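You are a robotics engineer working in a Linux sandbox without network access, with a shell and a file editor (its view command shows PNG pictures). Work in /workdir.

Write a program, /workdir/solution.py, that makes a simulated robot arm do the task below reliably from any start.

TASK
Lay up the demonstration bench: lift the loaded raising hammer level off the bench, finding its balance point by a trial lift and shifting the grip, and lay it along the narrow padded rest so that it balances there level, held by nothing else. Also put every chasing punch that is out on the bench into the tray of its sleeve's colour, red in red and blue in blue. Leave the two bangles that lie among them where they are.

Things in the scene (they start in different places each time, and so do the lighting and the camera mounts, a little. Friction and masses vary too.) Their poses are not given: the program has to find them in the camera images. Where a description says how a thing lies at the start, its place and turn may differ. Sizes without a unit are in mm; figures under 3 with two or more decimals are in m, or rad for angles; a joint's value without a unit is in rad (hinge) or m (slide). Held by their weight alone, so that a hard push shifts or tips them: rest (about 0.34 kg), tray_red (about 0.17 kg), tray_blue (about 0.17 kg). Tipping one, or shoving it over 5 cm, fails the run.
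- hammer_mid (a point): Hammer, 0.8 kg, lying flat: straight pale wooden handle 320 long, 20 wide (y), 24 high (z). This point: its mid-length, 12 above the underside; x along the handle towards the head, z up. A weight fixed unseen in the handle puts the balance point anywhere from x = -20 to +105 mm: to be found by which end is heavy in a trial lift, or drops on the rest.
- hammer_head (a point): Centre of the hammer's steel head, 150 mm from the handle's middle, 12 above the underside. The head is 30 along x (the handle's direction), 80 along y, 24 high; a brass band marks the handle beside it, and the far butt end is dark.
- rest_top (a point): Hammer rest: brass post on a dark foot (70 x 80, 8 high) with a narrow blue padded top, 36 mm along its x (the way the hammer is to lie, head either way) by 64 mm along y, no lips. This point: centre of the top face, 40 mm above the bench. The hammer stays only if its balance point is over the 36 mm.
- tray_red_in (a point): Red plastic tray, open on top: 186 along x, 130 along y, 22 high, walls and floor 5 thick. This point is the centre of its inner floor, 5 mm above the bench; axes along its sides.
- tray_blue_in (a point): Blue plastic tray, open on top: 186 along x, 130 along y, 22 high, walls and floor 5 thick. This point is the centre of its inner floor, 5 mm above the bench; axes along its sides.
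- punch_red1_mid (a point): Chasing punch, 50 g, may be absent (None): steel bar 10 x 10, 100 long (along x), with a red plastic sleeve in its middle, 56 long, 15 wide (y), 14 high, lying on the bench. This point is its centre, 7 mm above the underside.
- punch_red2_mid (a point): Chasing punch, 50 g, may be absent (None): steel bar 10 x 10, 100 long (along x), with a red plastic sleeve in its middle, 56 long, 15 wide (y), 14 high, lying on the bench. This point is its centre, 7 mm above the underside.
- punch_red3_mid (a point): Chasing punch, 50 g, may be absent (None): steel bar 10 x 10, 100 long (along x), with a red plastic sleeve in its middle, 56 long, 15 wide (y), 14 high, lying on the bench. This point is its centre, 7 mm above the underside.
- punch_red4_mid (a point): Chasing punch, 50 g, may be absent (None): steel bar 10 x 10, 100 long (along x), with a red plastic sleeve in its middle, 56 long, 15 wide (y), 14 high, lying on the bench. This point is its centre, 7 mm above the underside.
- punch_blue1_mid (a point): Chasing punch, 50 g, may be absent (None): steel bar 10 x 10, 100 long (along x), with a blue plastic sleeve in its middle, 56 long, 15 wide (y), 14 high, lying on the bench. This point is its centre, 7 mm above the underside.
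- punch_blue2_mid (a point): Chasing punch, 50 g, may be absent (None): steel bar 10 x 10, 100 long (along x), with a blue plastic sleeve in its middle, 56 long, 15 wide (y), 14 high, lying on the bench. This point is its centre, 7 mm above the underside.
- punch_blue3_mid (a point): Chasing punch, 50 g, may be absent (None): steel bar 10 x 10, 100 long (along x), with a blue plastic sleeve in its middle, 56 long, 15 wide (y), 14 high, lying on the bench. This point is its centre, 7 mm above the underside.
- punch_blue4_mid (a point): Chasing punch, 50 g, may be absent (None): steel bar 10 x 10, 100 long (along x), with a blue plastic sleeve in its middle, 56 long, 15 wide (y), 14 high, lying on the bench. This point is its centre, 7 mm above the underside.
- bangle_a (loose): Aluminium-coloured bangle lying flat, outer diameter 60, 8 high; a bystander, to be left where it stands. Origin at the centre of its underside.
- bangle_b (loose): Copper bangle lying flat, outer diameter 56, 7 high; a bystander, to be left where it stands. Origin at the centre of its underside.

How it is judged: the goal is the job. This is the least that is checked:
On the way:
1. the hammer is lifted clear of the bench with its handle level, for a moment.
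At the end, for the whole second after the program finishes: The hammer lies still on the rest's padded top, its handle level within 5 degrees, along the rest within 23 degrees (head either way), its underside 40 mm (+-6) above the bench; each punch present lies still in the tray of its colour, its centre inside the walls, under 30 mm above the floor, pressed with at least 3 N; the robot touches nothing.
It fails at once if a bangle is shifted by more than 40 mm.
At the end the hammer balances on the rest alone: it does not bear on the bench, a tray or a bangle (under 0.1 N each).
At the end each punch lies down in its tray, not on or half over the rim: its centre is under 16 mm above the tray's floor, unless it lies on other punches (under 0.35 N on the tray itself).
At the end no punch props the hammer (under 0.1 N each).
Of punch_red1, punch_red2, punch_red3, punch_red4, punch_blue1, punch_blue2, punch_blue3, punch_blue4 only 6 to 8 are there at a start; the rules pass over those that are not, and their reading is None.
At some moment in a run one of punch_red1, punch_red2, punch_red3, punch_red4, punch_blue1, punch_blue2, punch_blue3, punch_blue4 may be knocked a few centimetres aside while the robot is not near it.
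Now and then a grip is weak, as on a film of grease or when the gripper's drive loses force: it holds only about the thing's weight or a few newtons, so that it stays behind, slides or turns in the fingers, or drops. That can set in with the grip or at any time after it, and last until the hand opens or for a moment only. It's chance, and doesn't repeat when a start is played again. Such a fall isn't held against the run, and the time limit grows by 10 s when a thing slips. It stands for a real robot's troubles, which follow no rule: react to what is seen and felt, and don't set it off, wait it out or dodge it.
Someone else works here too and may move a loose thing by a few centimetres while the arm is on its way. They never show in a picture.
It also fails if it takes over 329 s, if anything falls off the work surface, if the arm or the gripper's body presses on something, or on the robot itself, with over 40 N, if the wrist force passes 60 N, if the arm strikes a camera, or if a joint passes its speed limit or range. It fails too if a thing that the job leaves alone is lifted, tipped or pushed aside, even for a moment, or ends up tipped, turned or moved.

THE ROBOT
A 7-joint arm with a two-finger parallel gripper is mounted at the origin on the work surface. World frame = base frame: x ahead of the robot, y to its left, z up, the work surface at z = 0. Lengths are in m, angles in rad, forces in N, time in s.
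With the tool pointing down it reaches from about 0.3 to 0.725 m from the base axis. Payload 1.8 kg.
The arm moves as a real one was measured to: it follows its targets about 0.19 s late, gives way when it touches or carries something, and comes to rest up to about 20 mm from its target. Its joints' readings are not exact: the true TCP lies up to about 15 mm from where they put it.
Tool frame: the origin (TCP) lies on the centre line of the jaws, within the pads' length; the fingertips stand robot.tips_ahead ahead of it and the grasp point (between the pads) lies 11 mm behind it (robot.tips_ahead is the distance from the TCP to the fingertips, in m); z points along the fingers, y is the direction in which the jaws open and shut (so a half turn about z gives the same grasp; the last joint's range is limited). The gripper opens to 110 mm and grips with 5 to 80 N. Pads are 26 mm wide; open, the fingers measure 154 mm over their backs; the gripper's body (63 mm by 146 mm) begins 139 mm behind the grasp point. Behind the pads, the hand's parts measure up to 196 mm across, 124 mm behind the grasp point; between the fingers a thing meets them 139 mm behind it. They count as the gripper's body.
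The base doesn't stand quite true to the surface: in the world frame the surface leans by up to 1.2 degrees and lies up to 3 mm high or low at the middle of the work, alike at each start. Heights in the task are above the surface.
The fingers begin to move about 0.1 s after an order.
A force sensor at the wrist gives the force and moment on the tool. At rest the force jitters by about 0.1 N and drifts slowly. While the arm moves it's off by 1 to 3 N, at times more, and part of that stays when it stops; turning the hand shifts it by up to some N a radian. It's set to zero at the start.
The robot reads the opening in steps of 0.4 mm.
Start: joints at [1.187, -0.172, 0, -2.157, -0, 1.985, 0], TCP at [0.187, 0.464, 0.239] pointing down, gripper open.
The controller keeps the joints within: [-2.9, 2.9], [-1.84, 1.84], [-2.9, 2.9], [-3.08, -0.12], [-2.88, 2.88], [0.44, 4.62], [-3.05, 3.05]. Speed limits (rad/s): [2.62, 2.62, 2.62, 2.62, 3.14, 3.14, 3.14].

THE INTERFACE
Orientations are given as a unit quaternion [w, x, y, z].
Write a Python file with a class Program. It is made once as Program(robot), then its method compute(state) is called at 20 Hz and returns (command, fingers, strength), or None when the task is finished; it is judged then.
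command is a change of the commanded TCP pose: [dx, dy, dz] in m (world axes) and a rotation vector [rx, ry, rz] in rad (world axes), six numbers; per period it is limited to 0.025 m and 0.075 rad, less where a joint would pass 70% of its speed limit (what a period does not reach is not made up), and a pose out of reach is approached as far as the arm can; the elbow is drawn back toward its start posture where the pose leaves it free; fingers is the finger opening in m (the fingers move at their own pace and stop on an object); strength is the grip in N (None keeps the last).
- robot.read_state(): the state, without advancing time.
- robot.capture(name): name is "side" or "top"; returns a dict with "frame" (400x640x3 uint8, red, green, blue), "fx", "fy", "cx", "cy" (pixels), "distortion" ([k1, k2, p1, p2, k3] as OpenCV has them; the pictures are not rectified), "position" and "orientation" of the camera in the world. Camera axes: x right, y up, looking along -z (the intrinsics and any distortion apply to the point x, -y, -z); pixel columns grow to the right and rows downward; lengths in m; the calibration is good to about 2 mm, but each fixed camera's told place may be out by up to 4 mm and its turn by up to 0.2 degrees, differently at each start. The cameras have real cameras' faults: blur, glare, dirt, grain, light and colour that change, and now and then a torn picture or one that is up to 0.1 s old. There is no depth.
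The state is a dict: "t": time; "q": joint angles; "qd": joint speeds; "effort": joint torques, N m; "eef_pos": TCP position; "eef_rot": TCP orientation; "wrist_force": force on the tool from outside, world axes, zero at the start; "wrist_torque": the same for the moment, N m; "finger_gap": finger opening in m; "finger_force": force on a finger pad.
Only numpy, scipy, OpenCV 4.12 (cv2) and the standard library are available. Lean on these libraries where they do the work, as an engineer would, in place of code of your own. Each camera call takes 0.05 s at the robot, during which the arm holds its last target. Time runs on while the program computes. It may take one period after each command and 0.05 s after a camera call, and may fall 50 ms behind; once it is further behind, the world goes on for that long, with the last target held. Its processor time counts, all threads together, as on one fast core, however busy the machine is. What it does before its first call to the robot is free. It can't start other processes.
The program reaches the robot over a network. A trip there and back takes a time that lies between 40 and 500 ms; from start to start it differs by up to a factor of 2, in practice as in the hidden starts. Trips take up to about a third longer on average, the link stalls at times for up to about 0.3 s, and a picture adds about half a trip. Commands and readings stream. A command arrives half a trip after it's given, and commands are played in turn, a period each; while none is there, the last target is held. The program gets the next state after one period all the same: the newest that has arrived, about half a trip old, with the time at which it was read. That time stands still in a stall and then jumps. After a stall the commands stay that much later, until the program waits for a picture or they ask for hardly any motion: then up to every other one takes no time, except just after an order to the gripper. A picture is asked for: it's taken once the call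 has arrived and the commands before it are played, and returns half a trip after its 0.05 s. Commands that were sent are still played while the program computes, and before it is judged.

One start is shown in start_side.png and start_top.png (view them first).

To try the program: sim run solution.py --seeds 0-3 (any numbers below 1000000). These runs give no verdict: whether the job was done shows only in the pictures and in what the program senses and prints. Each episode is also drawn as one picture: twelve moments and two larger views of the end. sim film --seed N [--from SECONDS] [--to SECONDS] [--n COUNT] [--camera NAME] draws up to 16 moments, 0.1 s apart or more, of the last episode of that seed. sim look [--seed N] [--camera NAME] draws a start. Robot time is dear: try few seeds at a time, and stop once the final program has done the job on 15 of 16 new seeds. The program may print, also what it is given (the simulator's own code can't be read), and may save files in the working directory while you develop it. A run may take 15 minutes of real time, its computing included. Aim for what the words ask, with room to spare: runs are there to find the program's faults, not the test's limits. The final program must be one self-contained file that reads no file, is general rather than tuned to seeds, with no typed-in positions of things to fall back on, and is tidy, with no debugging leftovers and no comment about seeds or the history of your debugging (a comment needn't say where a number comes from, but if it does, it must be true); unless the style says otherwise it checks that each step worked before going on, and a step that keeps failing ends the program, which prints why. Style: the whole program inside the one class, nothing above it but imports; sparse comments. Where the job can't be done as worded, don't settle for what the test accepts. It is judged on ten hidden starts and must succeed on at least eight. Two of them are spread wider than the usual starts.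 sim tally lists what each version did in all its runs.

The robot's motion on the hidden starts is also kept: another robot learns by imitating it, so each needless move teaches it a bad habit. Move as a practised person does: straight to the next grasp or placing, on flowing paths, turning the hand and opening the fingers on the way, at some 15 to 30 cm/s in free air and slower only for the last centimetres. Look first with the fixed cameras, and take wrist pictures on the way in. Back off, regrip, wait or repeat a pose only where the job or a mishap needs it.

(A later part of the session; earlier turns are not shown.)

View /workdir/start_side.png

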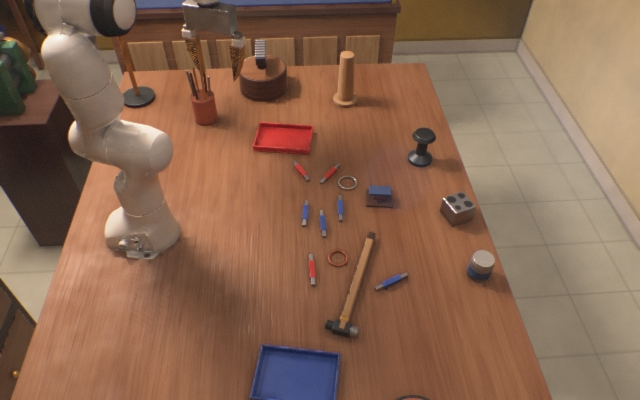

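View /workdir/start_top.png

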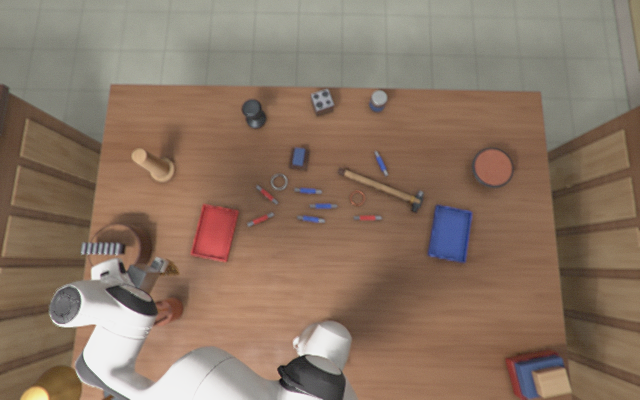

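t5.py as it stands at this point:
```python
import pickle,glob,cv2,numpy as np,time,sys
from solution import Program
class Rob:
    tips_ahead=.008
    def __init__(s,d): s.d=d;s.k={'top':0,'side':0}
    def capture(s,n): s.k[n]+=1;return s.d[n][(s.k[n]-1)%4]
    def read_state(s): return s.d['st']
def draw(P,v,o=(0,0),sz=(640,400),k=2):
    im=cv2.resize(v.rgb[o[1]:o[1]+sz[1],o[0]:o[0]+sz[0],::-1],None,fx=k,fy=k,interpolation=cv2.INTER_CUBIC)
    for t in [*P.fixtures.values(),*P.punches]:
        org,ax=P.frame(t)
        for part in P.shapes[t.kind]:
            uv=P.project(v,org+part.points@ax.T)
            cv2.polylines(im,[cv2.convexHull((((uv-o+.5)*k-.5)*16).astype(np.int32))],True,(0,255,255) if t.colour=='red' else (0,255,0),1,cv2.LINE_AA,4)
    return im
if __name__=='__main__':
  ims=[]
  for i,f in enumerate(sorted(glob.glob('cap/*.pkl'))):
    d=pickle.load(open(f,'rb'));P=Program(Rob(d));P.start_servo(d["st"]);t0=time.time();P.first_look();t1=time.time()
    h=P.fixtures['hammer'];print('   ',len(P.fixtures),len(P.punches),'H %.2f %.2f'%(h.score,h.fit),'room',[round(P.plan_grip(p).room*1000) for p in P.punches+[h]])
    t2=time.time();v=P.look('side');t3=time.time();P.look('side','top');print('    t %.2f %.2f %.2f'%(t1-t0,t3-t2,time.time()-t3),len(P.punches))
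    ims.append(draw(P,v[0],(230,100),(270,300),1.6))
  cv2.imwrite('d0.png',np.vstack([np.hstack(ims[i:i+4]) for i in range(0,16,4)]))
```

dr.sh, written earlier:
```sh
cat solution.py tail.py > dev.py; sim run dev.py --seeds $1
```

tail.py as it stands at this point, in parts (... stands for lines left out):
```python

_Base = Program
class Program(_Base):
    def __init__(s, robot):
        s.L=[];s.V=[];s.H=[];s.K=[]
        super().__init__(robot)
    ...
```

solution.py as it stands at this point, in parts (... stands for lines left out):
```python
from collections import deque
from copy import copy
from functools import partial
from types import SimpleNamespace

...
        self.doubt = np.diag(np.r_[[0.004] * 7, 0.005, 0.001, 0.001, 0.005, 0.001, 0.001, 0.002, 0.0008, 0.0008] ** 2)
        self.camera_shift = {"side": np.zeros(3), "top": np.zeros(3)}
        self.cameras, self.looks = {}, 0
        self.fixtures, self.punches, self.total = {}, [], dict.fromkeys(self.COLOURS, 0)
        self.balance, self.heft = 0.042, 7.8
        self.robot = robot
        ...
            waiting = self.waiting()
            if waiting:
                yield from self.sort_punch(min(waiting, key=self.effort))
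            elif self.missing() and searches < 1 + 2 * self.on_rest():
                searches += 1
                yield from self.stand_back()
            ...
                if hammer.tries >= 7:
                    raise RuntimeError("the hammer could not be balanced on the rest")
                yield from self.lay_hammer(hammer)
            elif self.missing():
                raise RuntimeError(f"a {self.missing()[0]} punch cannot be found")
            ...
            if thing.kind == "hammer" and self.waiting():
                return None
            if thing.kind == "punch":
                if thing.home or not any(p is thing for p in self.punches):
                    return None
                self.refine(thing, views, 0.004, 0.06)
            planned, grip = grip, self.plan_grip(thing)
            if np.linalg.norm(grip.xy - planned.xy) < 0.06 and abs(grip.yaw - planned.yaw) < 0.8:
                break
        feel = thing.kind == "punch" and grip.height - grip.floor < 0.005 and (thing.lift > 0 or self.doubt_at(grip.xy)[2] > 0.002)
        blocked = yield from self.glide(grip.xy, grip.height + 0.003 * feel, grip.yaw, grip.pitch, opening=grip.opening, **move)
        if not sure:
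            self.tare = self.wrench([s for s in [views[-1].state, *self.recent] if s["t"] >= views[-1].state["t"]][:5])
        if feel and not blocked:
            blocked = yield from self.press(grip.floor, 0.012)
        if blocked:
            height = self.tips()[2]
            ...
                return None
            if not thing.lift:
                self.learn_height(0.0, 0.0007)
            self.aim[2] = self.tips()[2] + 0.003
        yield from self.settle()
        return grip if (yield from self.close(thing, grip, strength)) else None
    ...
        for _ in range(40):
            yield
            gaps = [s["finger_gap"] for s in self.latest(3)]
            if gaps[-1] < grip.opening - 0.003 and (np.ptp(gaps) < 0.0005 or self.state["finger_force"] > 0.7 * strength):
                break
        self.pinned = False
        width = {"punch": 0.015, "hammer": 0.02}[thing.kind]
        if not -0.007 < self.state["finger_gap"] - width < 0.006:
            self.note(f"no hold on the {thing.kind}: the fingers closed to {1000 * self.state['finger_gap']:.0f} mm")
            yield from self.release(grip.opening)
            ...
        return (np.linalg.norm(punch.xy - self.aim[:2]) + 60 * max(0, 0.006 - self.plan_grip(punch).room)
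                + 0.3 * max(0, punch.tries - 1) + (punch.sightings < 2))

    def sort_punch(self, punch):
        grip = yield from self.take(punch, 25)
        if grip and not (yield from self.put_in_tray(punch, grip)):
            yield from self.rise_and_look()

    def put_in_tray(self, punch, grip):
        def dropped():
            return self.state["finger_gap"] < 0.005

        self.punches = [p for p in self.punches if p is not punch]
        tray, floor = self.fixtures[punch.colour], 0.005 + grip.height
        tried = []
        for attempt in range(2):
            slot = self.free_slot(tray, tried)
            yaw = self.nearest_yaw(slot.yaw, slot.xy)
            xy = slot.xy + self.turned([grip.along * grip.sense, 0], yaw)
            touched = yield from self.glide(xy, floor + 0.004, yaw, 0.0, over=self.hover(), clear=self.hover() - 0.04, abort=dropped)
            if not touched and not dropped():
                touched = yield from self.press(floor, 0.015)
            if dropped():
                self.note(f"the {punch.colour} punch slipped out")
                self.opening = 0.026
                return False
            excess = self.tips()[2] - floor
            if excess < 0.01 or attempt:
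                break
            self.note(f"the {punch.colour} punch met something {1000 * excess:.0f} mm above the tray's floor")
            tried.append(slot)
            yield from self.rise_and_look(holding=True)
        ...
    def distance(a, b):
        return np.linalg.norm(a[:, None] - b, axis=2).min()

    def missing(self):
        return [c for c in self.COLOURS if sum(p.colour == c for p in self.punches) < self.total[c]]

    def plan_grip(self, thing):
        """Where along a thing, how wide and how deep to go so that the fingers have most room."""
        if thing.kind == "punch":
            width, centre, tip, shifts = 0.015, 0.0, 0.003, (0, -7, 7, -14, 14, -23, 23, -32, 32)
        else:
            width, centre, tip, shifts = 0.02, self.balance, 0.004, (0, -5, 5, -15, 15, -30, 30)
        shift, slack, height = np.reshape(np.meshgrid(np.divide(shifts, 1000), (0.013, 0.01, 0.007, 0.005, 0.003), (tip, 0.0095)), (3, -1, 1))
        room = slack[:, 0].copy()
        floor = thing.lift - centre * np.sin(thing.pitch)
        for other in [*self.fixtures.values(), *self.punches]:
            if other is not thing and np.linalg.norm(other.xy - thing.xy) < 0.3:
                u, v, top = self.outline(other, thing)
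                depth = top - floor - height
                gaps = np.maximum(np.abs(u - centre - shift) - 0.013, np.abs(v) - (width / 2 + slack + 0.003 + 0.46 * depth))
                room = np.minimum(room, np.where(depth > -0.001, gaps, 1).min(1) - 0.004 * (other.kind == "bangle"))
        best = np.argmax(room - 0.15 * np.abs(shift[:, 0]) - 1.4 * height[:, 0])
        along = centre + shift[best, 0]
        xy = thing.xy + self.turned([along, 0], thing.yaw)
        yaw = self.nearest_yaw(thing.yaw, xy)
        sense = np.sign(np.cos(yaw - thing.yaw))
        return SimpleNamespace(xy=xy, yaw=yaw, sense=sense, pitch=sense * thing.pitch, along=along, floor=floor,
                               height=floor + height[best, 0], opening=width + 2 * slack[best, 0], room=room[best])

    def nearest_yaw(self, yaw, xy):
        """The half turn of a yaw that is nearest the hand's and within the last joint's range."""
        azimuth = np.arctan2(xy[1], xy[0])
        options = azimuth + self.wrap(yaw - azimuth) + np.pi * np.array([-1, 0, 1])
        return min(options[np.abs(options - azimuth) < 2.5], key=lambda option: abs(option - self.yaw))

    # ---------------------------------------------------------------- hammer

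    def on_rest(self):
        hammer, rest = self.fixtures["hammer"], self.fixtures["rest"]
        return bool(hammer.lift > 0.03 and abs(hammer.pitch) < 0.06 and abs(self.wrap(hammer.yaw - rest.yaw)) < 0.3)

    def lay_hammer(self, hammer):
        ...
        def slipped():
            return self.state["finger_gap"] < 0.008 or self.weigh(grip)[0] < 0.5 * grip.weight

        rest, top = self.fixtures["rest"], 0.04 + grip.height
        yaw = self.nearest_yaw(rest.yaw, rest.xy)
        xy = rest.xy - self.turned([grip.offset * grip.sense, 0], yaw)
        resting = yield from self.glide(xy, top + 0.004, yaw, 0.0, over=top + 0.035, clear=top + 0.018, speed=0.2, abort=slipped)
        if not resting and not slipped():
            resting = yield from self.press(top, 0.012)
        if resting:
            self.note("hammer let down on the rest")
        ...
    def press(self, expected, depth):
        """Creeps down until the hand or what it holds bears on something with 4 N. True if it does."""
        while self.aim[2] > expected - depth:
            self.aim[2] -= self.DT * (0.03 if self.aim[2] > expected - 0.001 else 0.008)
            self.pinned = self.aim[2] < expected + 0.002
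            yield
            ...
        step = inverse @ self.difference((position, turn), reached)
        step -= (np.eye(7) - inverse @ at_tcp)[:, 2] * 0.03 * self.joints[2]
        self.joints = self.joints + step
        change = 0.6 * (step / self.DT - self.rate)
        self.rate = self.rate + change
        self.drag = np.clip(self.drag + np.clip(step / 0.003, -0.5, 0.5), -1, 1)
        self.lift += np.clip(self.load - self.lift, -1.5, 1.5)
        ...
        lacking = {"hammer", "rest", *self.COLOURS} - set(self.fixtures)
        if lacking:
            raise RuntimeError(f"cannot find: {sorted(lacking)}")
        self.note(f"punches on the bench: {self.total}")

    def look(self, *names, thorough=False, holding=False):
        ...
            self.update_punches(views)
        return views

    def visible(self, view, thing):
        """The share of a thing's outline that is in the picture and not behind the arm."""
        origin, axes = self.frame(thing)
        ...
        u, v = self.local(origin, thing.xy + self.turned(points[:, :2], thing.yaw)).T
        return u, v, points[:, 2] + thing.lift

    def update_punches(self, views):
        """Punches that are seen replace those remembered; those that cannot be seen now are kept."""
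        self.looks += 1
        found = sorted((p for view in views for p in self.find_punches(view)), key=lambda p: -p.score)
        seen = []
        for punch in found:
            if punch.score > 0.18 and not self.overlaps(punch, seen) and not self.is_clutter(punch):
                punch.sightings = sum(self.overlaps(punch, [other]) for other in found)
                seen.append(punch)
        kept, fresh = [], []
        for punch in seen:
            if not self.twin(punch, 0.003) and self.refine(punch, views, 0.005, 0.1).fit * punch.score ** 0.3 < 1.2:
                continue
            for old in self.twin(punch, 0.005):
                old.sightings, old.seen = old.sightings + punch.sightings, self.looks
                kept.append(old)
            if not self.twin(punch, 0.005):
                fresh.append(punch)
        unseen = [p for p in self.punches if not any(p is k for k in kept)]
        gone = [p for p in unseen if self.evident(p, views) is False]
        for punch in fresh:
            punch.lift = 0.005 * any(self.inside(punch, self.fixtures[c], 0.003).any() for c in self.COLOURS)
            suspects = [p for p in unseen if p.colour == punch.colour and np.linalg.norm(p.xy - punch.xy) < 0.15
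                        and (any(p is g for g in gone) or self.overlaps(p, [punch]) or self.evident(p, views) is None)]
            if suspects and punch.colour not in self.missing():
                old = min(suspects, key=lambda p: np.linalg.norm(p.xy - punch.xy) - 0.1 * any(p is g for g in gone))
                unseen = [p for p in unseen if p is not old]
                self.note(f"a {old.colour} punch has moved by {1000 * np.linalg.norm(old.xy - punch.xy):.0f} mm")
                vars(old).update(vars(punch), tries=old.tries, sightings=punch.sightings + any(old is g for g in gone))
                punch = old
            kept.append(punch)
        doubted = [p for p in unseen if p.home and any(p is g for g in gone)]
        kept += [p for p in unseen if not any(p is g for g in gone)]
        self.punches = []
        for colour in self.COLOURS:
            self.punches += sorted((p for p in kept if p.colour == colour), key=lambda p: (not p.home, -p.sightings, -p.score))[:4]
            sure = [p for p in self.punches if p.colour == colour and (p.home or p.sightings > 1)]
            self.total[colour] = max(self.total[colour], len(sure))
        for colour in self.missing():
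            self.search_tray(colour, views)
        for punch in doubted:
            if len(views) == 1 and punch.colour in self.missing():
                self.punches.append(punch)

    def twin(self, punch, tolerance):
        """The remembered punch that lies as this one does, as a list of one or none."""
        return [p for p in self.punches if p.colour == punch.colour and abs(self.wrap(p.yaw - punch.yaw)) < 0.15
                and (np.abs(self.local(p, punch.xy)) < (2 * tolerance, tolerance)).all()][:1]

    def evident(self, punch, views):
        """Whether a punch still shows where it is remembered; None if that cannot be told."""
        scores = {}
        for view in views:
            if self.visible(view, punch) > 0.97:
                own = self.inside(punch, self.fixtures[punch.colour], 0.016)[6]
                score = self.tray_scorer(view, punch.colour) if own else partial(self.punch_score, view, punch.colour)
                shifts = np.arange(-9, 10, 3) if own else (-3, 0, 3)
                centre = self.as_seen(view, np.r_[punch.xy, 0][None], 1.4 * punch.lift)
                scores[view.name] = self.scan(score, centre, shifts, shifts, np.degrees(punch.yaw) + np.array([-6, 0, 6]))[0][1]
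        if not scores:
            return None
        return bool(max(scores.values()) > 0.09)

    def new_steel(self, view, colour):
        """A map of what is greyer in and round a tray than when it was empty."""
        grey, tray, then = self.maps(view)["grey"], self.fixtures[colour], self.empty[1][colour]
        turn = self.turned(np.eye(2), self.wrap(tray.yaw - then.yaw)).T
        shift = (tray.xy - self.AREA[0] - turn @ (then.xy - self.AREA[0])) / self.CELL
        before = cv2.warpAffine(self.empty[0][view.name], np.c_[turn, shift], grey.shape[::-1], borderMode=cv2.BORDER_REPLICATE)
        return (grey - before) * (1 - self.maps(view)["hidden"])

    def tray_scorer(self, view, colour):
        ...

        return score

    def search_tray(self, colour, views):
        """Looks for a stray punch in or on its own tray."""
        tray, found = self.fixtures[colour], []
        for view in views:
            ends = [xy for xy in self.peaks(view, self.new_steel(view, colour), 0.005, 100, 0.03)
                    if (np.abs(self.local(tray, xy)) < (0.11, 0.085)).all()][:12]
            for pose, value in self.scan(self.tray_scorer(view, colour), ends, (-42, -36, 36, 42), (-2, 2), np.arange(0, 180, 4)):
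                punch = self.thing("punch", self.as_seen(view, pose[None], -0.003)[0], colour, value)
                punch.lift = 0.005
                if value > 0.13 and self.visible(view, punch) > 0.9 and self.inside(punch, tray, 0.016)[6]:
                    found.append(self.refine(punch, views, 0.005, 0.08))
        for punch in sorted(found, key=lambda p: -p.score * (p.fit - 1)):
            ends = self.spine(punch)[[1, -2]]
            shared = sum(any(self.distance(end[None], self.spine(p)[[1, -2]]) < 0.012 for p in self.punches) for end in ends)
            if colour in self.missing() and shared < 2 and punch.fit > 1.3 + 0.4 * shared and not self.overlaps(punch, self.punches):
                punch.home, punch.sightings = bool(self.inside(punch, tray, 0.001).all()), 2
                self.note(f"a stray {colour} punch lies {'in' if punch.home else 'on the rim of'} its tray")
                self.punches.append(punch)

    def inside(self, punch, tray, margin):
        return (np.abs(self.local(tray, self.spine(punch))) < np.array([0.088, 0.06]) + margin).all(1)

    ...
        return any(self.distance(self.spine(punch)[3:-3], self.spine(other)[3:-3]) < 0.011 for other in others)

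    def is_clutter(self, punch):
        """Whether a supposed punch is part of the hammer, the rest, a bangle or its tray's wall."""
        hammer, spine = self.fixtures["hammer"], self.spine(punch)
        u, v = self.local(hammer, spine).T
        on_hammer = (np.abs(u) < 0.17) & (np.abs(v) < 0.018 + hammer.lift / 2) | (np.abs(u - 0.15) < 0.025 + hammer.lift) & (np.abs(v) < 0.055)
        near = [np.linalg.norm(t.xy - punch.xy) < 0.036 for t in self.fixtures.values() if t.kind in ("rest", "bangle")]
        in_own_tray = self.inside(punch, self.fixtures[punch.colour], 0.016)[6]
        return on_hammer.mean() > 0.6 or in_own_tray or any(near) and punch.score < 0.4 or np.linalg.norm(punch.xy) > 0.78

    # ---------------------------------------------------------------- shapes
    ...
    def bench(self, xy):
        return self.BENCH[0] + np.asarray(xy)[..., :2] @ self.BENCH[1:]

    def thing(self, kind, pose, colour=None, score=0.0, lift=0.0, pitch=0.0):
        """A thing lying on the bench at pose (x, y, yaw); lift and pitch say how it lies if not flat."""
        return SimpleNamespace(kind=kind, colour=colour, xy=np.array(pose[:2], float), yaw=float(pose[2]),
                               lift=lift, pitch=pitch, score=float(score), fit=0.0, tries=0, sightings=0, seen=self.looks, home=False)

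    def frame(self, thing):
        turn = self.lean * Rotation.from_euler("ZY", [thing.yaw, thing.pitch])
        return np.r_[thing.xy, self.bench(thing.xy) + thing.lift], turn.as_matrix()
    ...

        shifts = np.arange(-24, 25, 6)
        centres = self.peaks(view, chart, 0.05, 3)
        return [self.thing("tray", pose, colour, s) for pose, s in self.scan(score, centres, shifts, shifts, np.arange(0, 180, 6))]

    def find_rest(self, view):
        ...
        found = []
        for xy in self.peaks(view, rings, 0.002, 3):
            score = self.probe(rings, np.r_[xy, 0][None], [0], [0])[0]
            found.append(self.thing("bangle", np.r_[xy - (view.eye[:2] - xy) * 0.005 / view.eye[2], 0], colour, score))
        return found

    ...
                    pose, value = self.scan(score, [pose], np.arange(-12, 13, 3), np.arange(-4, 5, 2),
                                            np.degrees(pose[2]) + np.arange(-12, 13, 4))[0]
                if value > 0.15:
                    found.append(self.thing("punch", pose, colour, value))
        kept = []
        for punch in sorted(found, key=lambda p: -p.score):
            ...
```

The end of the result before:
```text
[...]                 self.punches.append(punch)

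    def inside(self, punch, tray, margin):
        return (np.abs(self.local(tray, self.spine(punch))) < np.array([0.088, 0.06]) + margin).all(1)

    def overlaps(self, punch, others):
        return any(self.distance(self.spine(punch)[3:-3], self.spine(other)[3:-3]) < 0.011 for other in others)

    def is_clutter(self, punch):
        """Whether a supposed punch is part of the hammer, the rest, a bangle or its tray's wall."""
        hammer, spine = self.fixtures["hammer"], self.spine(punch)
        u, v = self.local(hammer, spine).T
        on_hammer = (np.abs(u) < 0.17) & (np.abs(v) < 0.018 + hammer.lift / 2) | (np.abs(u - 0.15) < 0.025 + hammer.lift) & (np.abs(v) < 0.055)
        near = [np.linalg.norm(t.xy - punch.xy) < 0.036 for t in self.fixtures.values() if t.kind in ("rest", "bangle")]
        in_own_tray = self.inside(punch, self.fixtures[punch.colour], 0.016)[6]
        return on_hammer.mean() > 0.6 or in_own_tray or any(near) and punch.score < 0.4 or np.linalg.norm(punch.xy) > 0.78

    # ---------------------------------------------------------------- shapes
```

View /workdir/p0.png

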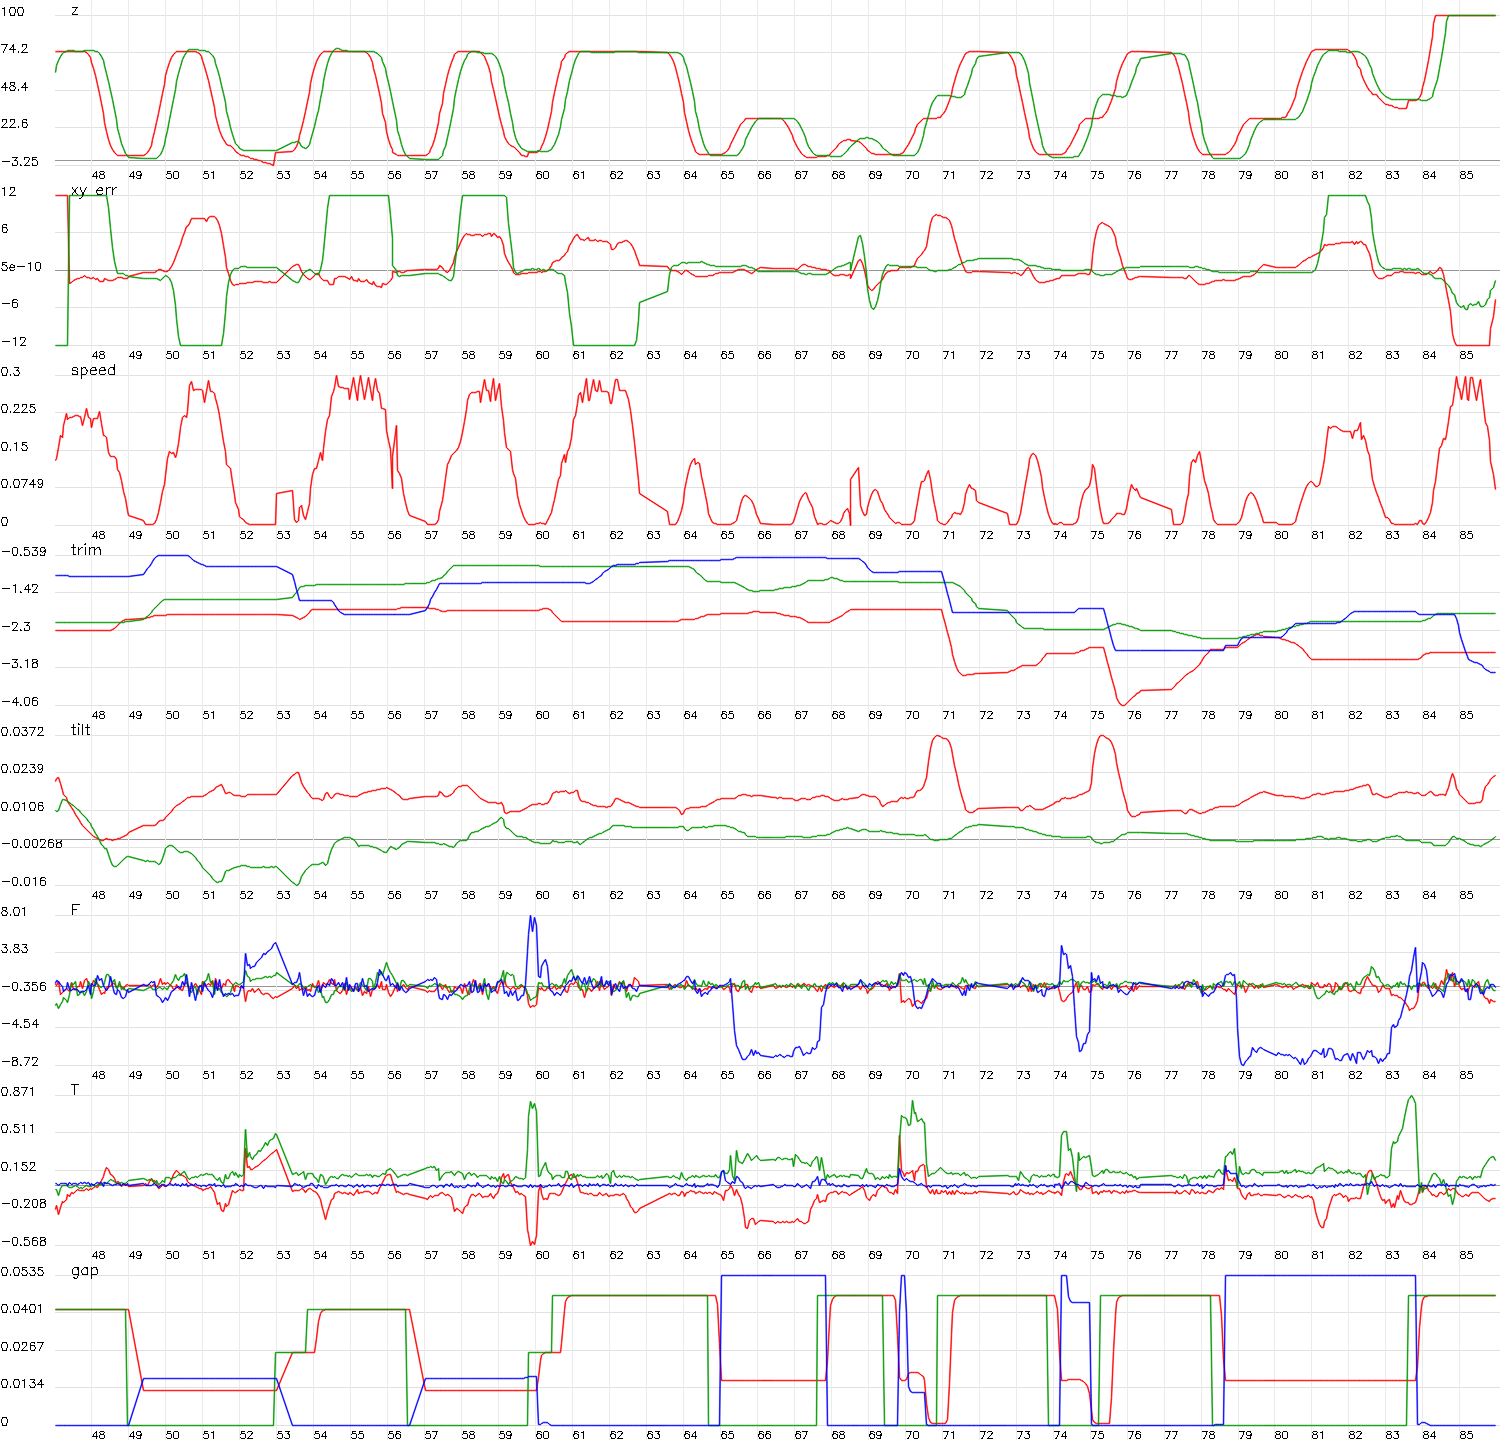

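```bash
cd /workdir; python3 - <<'E'
exec(open('ed.py').read())
between("    def update_punches","    def new_steel",'''    def update_punches(self, views):
        """Matches the punches seen with those remembered; what is out of sight is taken to be where it was."""
        self.looks += 1
        unseen, fresh = list(self.punches), []
        for punch in self.spot_punches(views):
            if not self.twin(punch, 0.003) and self.refine(punch, views, 0.005, 0.1).fit * punch.score ** 0.3 < 1.2:
                continue
            old = self.twin(punch, 0.005)
            if old in unseen:
                unseen.remove(old)
                old.sightings, old.seen = old.sightings + punch.sightings, self.looks
            elif old is None:
                fresh.append(punch)
        evidence = {p: self.evident(p, views) for p in unseen}
        for punch in fresh:
            punch.seen = self.looks
            suspects = [p for p, shows in evidence.items() if p.colour == punch.colour and np.linalg.norm(p.xy - punch.xy) < 0.15
                        and (shows is False or self.overlaps(p, [punch]) or shows is None and not p.home and p.colour not in self.lost)]
            if suspects:
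                old = min(suspects, key=lambda p: np.linalg.norm(p.xy - punch.xy) + 0.1 * (evidence[p] is None) + p.home)
                self.note(f"a {old.colour} punch has moved by {1000 * np.linalg.norm(old.xy - punch.xy):.0f} mm")
                vars(old).update(vars(punch), tries=old.tries, sightings=punch.sightings + (evidence.pop(old) is False))
                continue
            if punch.colour in self.lost:
                self.lost.remove(punch.colour)
                punch.sightings += 1
            self.punches.append(punch)
        for punch in [p for p, shows in evidence.items() if shows is False]:
            self.punches.remove(punch)
            if punch.home:
                moved = self.search_tray(punch.colour, views)
                self.punches.append(moved if moved and moved.home else punch)
            elif punch.sightings > 1:
                self.lost.append(punch.colour)
        for colour in list(self.lost):
            stray = self.search_tray(colour, views)
            if stray:
                self.note(f"a stray {colour} punch lies {'in' if stray.home else 'on the rim of'} its tray")
                self.lost.remove(colour)
                self.punches.append(stray)

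    def spot_punches(self, views):
        """The punches that show outside their own trays, each once."""
        found = sorted((p for view in views for p in self.find_punches(view)), key=lambda p: -p.score)
        seen = []
        for punch in found:
            if punch.score > 0.18 and not self.overlaps(punch, seen) and not self.is_clutter(punch):
                punch.sightings = sum(self.overlaps(punch, [other]) for other in found)
                punch.lift = 0.005 * any(self.inside(punch, self.fixtures[c], 0.003).any() for c in self.COLOURS)
                seen.append(punch)
        return seen

    def twin(self, punch, tolerance):
        """The remembered punch that lies as this one does, if any."""
        return next((p for p in self.punches if p.colour == punch.colour and abs(self.wrap(p.yaw - punch.yaw)) < 0.15
                     and (np.abs(self.local(p, punch.xy)) < (2 * tolerance, tolerance)).all()), None)

    def evident(self, punch, views):
        """Whether a punch still shows where it is remembered; None if it is out of sight."""
        own = self.inside(punch, self.fixtures[punch.colour], 0.016)[6]
        shifts = np.arange(-9, 10, 3) if own else (-3, 0, 3)
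        scores = []
        for view in views:
            if self.visible(view, punch) > 0.97:
                score = self.tray_scorer(view, punch.colour) if own else partial(self.punch_score, view, punch.colour)
                centre = self.as_seen(view, np.r_[punch.xy, 0][None], 1.4 * punch.lift)
                scores.append(self.scan(score, centre, shifts, shifts, np.degrees(punch.yaw) + np.array([-6, 0, 6]))[0][1])
        return bool(max(scores) > 0.09) if scores else None

''')
between("    def search_tray","    def inside(",'''    def search_tray(self, colour, views):
        """The likeliest punch in or on a tray that is not yet accounted for; the top view counts for more."""
        tray, found = self.fixtures[colour], []
        taken = np.vstack([np.zeros((1, 2))] + [self.spine(p)[[1, -2]] for p in self.punches])
        for view in views:
            score = self.tray_scorer(view, colour)
            ends = [xy for xy in self.peaks(view, self.new_steel(view, colour), 0.005, 100, 0.03)
                    if (np.abs(self.local(tray, xy)) < (0.11, 0.085)).all()][:10]
            for pose, _ in self.scan(score, ends, [-39, 39], [0], np.arange(0, 180, 4)):
                pose, value = self.scan(score, [pose], np.arange(-6, 7, 2), np.arange(-4, 5, 2), np.degrees(pose[2]) + np.arange(-4, 5, 2))[0]
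                punch = self.thing("punch", self.as_seen(view, pose[None], -0.007)[0], colour=colour, score=value, lift=0.005, sightings=2)
                punch.home = bool(self.inside(punch, tray, 0.002).all())
                shared = sum(self.distance(end[None], taken) < 0.012 for end in self.spine(punch)[[1, -2]])
                sleeve = self.probe(self.maps(view)[colour], pose[None], (-18, 0, 18), [0])[0]
                credible = value > 0.13 and shared < 2 if punch.home else value > 0.2 and not shared and sleeve > 0.3
                if credible and self.visible(view, punch) > 0.9 and not self.overlaps(punch, self.punches):
                    found.append((value + 0.3 * (view.name == "top") - 0.3 * shared, punch))
        return max(found, key=lambda item: item[0])[1] if found else None

''')
rep("part of the hammer, the rest, a bangle or its tray's wall.","part of the hammer, the rest, a bangle, a tray or a punch in a tray.")
rep('''        return on_hammer.mean() > 0.6 or in_own_tray or any(near) and punch.score < 0.4 or np.linalg.norm(punch.xy) > 0.78''',
'''        return (on_hammer.mean() > 0.6 or in_own_tray or any(near) and punch.score < 0.4 or np.linalg.norm(punch.xy) > 0.78
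                or self.overlaps(punch, [p for p in self.punches if p.home]))''')
between("    def thing(self","    def frame(",'''    def thing(self, kind, pose, **details):
        return self.Thing(kind, np.array(pose[:2], float), float(pose[2]), **details)

''')
rep('''    DT = 0.05
''','''    @dataclass(eq=False)
    class Thing:
        """Something on the bench; lift and pitch say how it lies if not flat, home that a punch is in its tray."""
        kind: str
        xy: np.ndarray
        yaw: float
        colour: str = None
        lift: float = 0.0
        pitch: float = 0.0
        score: float = 0.0
        fit: float = 0.0
        sightings: int = 0
        seen: int = 0
        tries: int = 0
        home: bool = False

    DT = 0.05
''')
rep("from functools","from dataclasses import dataclass\nfrom functools")
rep('self.thing("tray", pose, colour, s)','self.thing("tray", pose, colour=colour, score=s)')
rep('view.eye[2], 0], colour, score))','view.eye[2], 0], colour=colour, score=score))')
rep('self.thing("punch", pose, colour, value)','self.thing("punch", pose, colour=colour, score=value)')
rep("self.fixtures, self.punches, self.total = {}, [], dict.fromkeys(self.COLOURS, 0)","self.fixtures, self.punches, self.lost = {}, [], []")
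between("    def missing(self)","    def plan_grip","")
rep("self.missing()","self.lost")
rep("not any(p is thing for p in self.punches)","thing not in self.punches")
rep("self.punches = [p for p in self.punches if p is not punch]","self.punches.remove(punch)")
rep('''self.note(f"punches on the bench: {self.total}")''','''self.clutter = self.clutter_map(views[1])
        self.note(f"{len(self.punches)} punches are out on the bench")''')
between("    def sort_punch","    def put_in_tray",'''    def sort_punch(self, punch):
        grip = yield from self.take(punch, 25)
        if grip and grip.endwise:
            yield from self.put_in_the_open(punch, grip)
        elif grip and not (yield from self.put_in_tray(punch, grip)):
            self.lost.append(punch.colour)
            yield from self.rise_and_look()

    def put_in_the_open(self, punch, grip):
        """Sets a punch that is held by its ends down nearby, where the fingers can get round its sleeve."""
        def room(place):
            gaps = [np.maximum(np.abs(u) - 0.065, np.abs(v) - 0.028).min()
                    for u, v, _ in (self.outline(other, place) for other in [*self.fixtures.values(), *self.punches])]
            in_tray = any(self.inside(place, self.fixtures[c], 0.0).any() for c in self.COLOURS)
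            return min(*gaps, 0.015) - 0.05 * np.linalg.norm(place.xy - punch.xy) - in_tray - (abs(np.linalg.norm(place.xy) - 0.52) > 0.18)

        self.punches.remove(punch)
        steps = np.arange(-0.12, 0.121, 0.04)
        place = max((self.thing("punch", np.r_[punch.xy + (x, y), punch.yaw]) for x in steps for y in steps), key=room)
        yield from self.glide(self.aim[:2] + place.xy - punch.xy, grip.height, self.yaw, 0.0, over=self.hover(), clear=self.hover() - 0.04)
        yield from self.pause(0.1)
        yield from self.release(grip.opening)
        self.note(f"a hemmed-in {punch.colour} punch was moved into the open")
        punch.xy, punch.lift = place.xy, 0.0
        self.punches.append(punch)

''')
between("    def plan_grip","    def nearest_yaw",'''    def plan_grip(self, thing):
        """The grip that gives the fingers most room: round the middle or, for a hemmed-in punch, end to end."""
        slacks = (13, 10, 7, 5, 3)
        if thing.kind == "hammer":
            return self.best_grip(thing, 0.02, self.balance, (0, -5, 5, -15, 15, -30, 30, -45, 45), slacks)
        grip = self.best_grip(thing, 0.015, 0.0, (0, -7, 7, -14, 14, -23, 23, -32, 32), slacks)
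        if grip.room < 0.0015 or thing.tries == 4:
            by_ends = self.best_grip(thing, 0.1, 0.0, (0, -6, 6, -11, 11), [5], endwise=True)
            if by_ends.room > min(grip.room, 0.002):
                return by_ends
        return grip

    def best_grip(self, thing, width, centre, shifts, slacks, endwise=False):
        """Tries shifts along the thing and slack beside it (mm), with the tips low or above a bangle's height."""
        shift, slack, height = np.reshape(np.meshgrid(shifts, slacks, (4.5, 10)), (3, -1, 1)) / 1000
        axis = self.thing(thing.kind, np.r_[thing.xy, thing.yaw + endwise * np.pi / 2])
        floor = thing.lift - centre * np.sin(thing.pitch)
        room = slack[:, 0]
        for other in [*self.fixtures.values(), *self.punches]:
            if other is not thing and np.linalg.norm(other.xy - thing.xy) < 0.3:
                u, v, top = self.outline(other, axis)
                depth = top - floor - height
                beside = np.maximum(np.abs(v) - (width / 2 + slack + 0.003 + 0.46 * depth), width / 2 - 0.01 - np.abs(v))
                gaps = np.maximum(np.abs(u - centre - shift) - 0.013, beside)
                room = np.minimum(room, np.where(depth > -0.001, gaps, 1).min(1) - 0.003 * (other.kind == "bangle"))
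        best = np.argmax(room - 0.12 * np.abs(shift[:, 0]) - 1.5 * height[:, 0])
        along = centre + shift[best, 0]
        xy = thing.xy + self.turned([along, 0], axis.yaw)
        yaw = self.nearest_yaw(axis.yaw, xy)
        sense = np.sign(np.cos(yaw - axis.yaw))
        return SimpleNamespace(xy=xy, yaw=yaw, sense=sense, pitch=sense * thing.pitch, along=along, floor=floor, endwise=endwise,
                               height=floor + height[best, 0], width=width, opening=width + 2 * slack[best, 0], room=room[best])

''')
rep('''        width = {"punch": 0.015, "hammer": 0.02}[thing.kind]
        if not -0.007 < self.state["finger_gap"] - width < 0.006:''','''        if not -0.0075 < self.state["finger_gap"] - grip.width < 0.0015:''')
rep('''(np.ptp(gaps) < 0.0005 or self.state["finger_force"] > 0.7 * strength)''','''(np.ptp(gaps) < 0.0005 or gaps[-1] < grip.width and self.state["finger_force"] > 0.7 * strength)''')
rep("grip.height - grip.floor < 0.005","grip.height - grip.floor < 0.006")
rep("grip.height + 0.003 * feel","grip.height + 0.002 * feel")
rep("self.aim[2] = self.tips()[2] + 0.003","self.aim[2] = self.tips()[2] + 0.0035")
rep("(0.03 if self.aim[2] > expected - 0.001 else 0.008)","(0.03 if self.aim[2] > expected else 0.016)")
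rep("self.press(floor, 0.015)","self.press(floor, 0.022)");rep("self.press(grip.floor, 0.012)","self.press(grip.floor, 0.02)");rep("self.press(top, 0.012)","self.press(top, 0.02)")
rep('''        change = 0.6 * (step / self.DT - self.rate)
''','''        step = step * (not self.pinned)
        change = 0.6 * (step / self.DT - self.rate)
''')
between('''        rest, top = self.fixtures["rest"], 0.04 + grip.height''',"        if not resting and not slipped",'''        def room(xy, yaw):
            """Distance from the hammer to the nearest clutter, were the hand at this pose."""
            ends = self.turned(grip.sense * (np.array([[-0.16, 0], [0.165, -0.04], [0.165, 0.04]]) - [grip.along, 0]), yaw)
            return self.probe(self.clutter, np.c_[xy + ends, np.zeros(3)], [0], [0]).min()

        rest, top = self.fixtures["rest"], 0.04 + grip.height
        yaws = self.nearest_yaw(rest.yaw, rest.xy) + np.array([0, -0.1, 0.1, -0.2, 0.2])
        yaw = max(yaws, key=lambda option: min(room(rest.xy, option), 0.03))
        xy = rest.xy - self.turned([grip.offset * grip.sense, 0], yaw)
        cramped = min(room(pose[:2], pose[2]) for pose in np.linspace(np.r_[self.aim[:2], self.yaw], np.r_[xy, yaw], 15)) < 0.025
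        clear = 0.125 if cramped else top + 0.018
        resting = yield from self.glide(xy, top + 0.004, yaw, 0.0, over=clear + 0.017, clear=clear, speed=0.2, abort=slipped)
''')
rep('''    def visible(self''','''    def clutter_map(self, view):
        """Distance to the nearest bulky metal or dark thing that is no part of the job."""
        bulky = cv2.morphologyEx(np.uint8(self.maps(view)["blue"] > 0.25), cv2.MORPH_OPEN, np.ones((9, 9)))
        for thing in self.fixtures.values():
            u, v, _ = self.outline(thing, self.thing("", np.r_[self.AREA[0], 0]))
            outline = cv2.convexHull(np.int32(np.c_[u, v] / self.CELL))
            cv2.fillConvexPoly(bulky, outline, 0)
            cv2.polylines(bulky, [outline], True, 0, 13)
        return cv2.distanceTransform(1 - bulky, cv2.DIST_L2, 3) * np.float32(self.CELL)

    def visible(self''')
save()
E
cat > t9.py <<'E'
from t5 import *
ims=[]
for i,f in enumerate(sorted(glob.glob('cap/*.pkl'))):
    d=pickle.load(open(f,'rb'));P=Program(Rob(d));P.start_servo(d['st']);P.first_look();m=P.maps(P.cameras['top'])
    im=cv2.cvtColor((m['light']*150+120).clip(0,255).astype(np.uint8),8);im[P.clutter<.025,1]=0;im[P.clutter==0]=(0,0,255);ims.append(im.transpose(1,0,2)[::-1,::-1])
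cv2.imwrite('o.png',np.vstack([np.hstack(ims[i:i+4]) for i in range(0,16,4)]))
E
python3 t9.py | tr '\n' ' '; sed -i 's/def __init__(s, robot):/def __init__(s, robot):/' tail.py; sh dr.sh 7,9,10,11 2>&1 | grep -v "laid in"
```

View /workdir/o.png

```text
   0.0 s  6 punches are out on the bench    0.0 s  8 punches are out on the bench    0.0 s  7 punches are out on the bench    0.0 s  7 punches are out on the bench    0.0 s  8 punches are out on the bench    0.0 s  6 punches are out on the bench    0.0 s  8 punches are out on the bench    0.0 s  7 punches are out on the bench    0.0 s  6 punches are out on the bench    0.0 s  6 punches are out on the bench    0.0 s  8 punches are out on the bench    0.0 s  8 punches are out on the bench    0.0 s  8 punches are out on the bench    0.0 s  6 punches are out on the bench    0.0 s  8 punches are out on the bench    0.0 s  8 punches are out on the bench seed 7: ran (65.08 s, 3.42 s of it while the program computed)
  peaks (forces smoothed over 0.04 s; joint_speed as a share of its limit): {'wrist_N': 10.08, 'joint_speed': 0.56}; upsets: ['punch_blue1 knocked at 29.2 s']
  printed:
       0.0 s  6 punches are out on the bench
      51.5 s  trial lift: 8.0 N, centred +35 mm from the grip, level
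      56.3 s  trial lift: 8.2 N, centred -2 mm from the grip, level
      59.7 s  hammer let down on the rest
      62.2 s  done: the punches are in their trays and the hammer balances on the rest
    log/r219835945.pkl lag 8 bias [-0.0, 12.1, -0.2, 1.2, 1.3, -16.4, -0.0, -3.8, 0.2, -0.2, 3.0, -0.1, 0.3, -0.5, 0.1, -0.2]
seed 9: ran (80.15 s, 4.38 s of it while the program computed)
  peaks (forces smoothed over 0.04 s; joint_speed as a share of its limit): {'wrist_N': 13.0, 'joint_speed': 0.58}; upsets: ['hammer was moved 22 mm at 3.0 s', 'punch_blue4 knocked at 37.9 s']
  printed:
       0.0 s  6 punches are out on the bench
      14.5 s  the blue punch slipped out
      40.7 s  no hold on the punch: the fingers closed to 0 mm
      42.0 s  a blue punch has moved by 69 mm
      66.4 s  trial lift: 7.9 N, centred -26 mm from the grip, level
      71.0 s  trial lift: 7.8 N, centred -16 mm from the grip, level
      74.9 s  hammer let down on the rest
      77.3 s  done: the punches are in their trays and the hammer balances on the rest
    log/r219852727.pkl lag 8 bias [-0.4, 12.3, 0.6, 2.1, 1.0, -15.6, 0.0, -5.8, -0.4, -0.2, 4.3, -0.4, 0.8, -1.0, -0.3, -0.0]
seed 10: ran (72.4 s, 4.0 s of it while the program computed)
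  peaks (forces smoothed over 0.04 s; joint_speed as a share of its limit): {'wrist_N': 10.51, 'joint_speed': 0.42}; upsets: ['punch_red4 knocked at 15.7 s']
  printed:
       0.0 s  8 punches are out on the bench
      16.0 s  a red punch has moved by 47 mm
      62.9 s  trial lift: 7.7 N, centred -1 mm from the grip, level
      66.8 s  hammer let down on the rest
      69.5 s  done: the punches are in their trays and the hammer balances on the rest
    log/r219842094.pkl lag 7 bias [-1.3, 13.0, -0.7, 3.9, 0.5, -14.5, -0.0, -3.6, 0.5, 0.0, 8.9, -0.6, 1.1, -1.0, -0.3, 0.1]
seed 11: ran (80.14 s, 4.62 s of it while the program computed)
  peaks (forces smoothed over 0.04 s; joint_speed as a share of its limit): {'wrist_N': 10.18, 'joint_speed': 0.5}; upsets: ['punch_blue2 knocked at 22.5 s']
  printed:
       0.0 s  8 punches are out on the bench
      62.3 s  the hammer slipped out
      67.3 s  trial lift: 7.7 N, centred -48 mm from the grip, level
      72.0 s  trial lift: 7.6 N, centred -0 mm from the grip, level
      75.0 s  hammer let down on the rest
      77.5 s  done: the punches are in their trays and the hammer balances on the rest
    log/r219859708.pkl lag 6 bias [-0.0, 12.9, -0.3, 3.6, 0.8, -14.6, -0.0, -1.3, 0.7, -0.1, 4.6, -0.2, 1.0, -1.3, 0.0, 0.1]
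seed 7 drawn, picture: /workdir/pics/film_34_7.png
seed 9 drawn, picture: /workdir/pics/film_34_9.png
seed 10 drawn, picture: /workdir/pics/film_34_10.png
seed 11 drawn, picture: /workdir/pics/film_34_11.png
4 run
```

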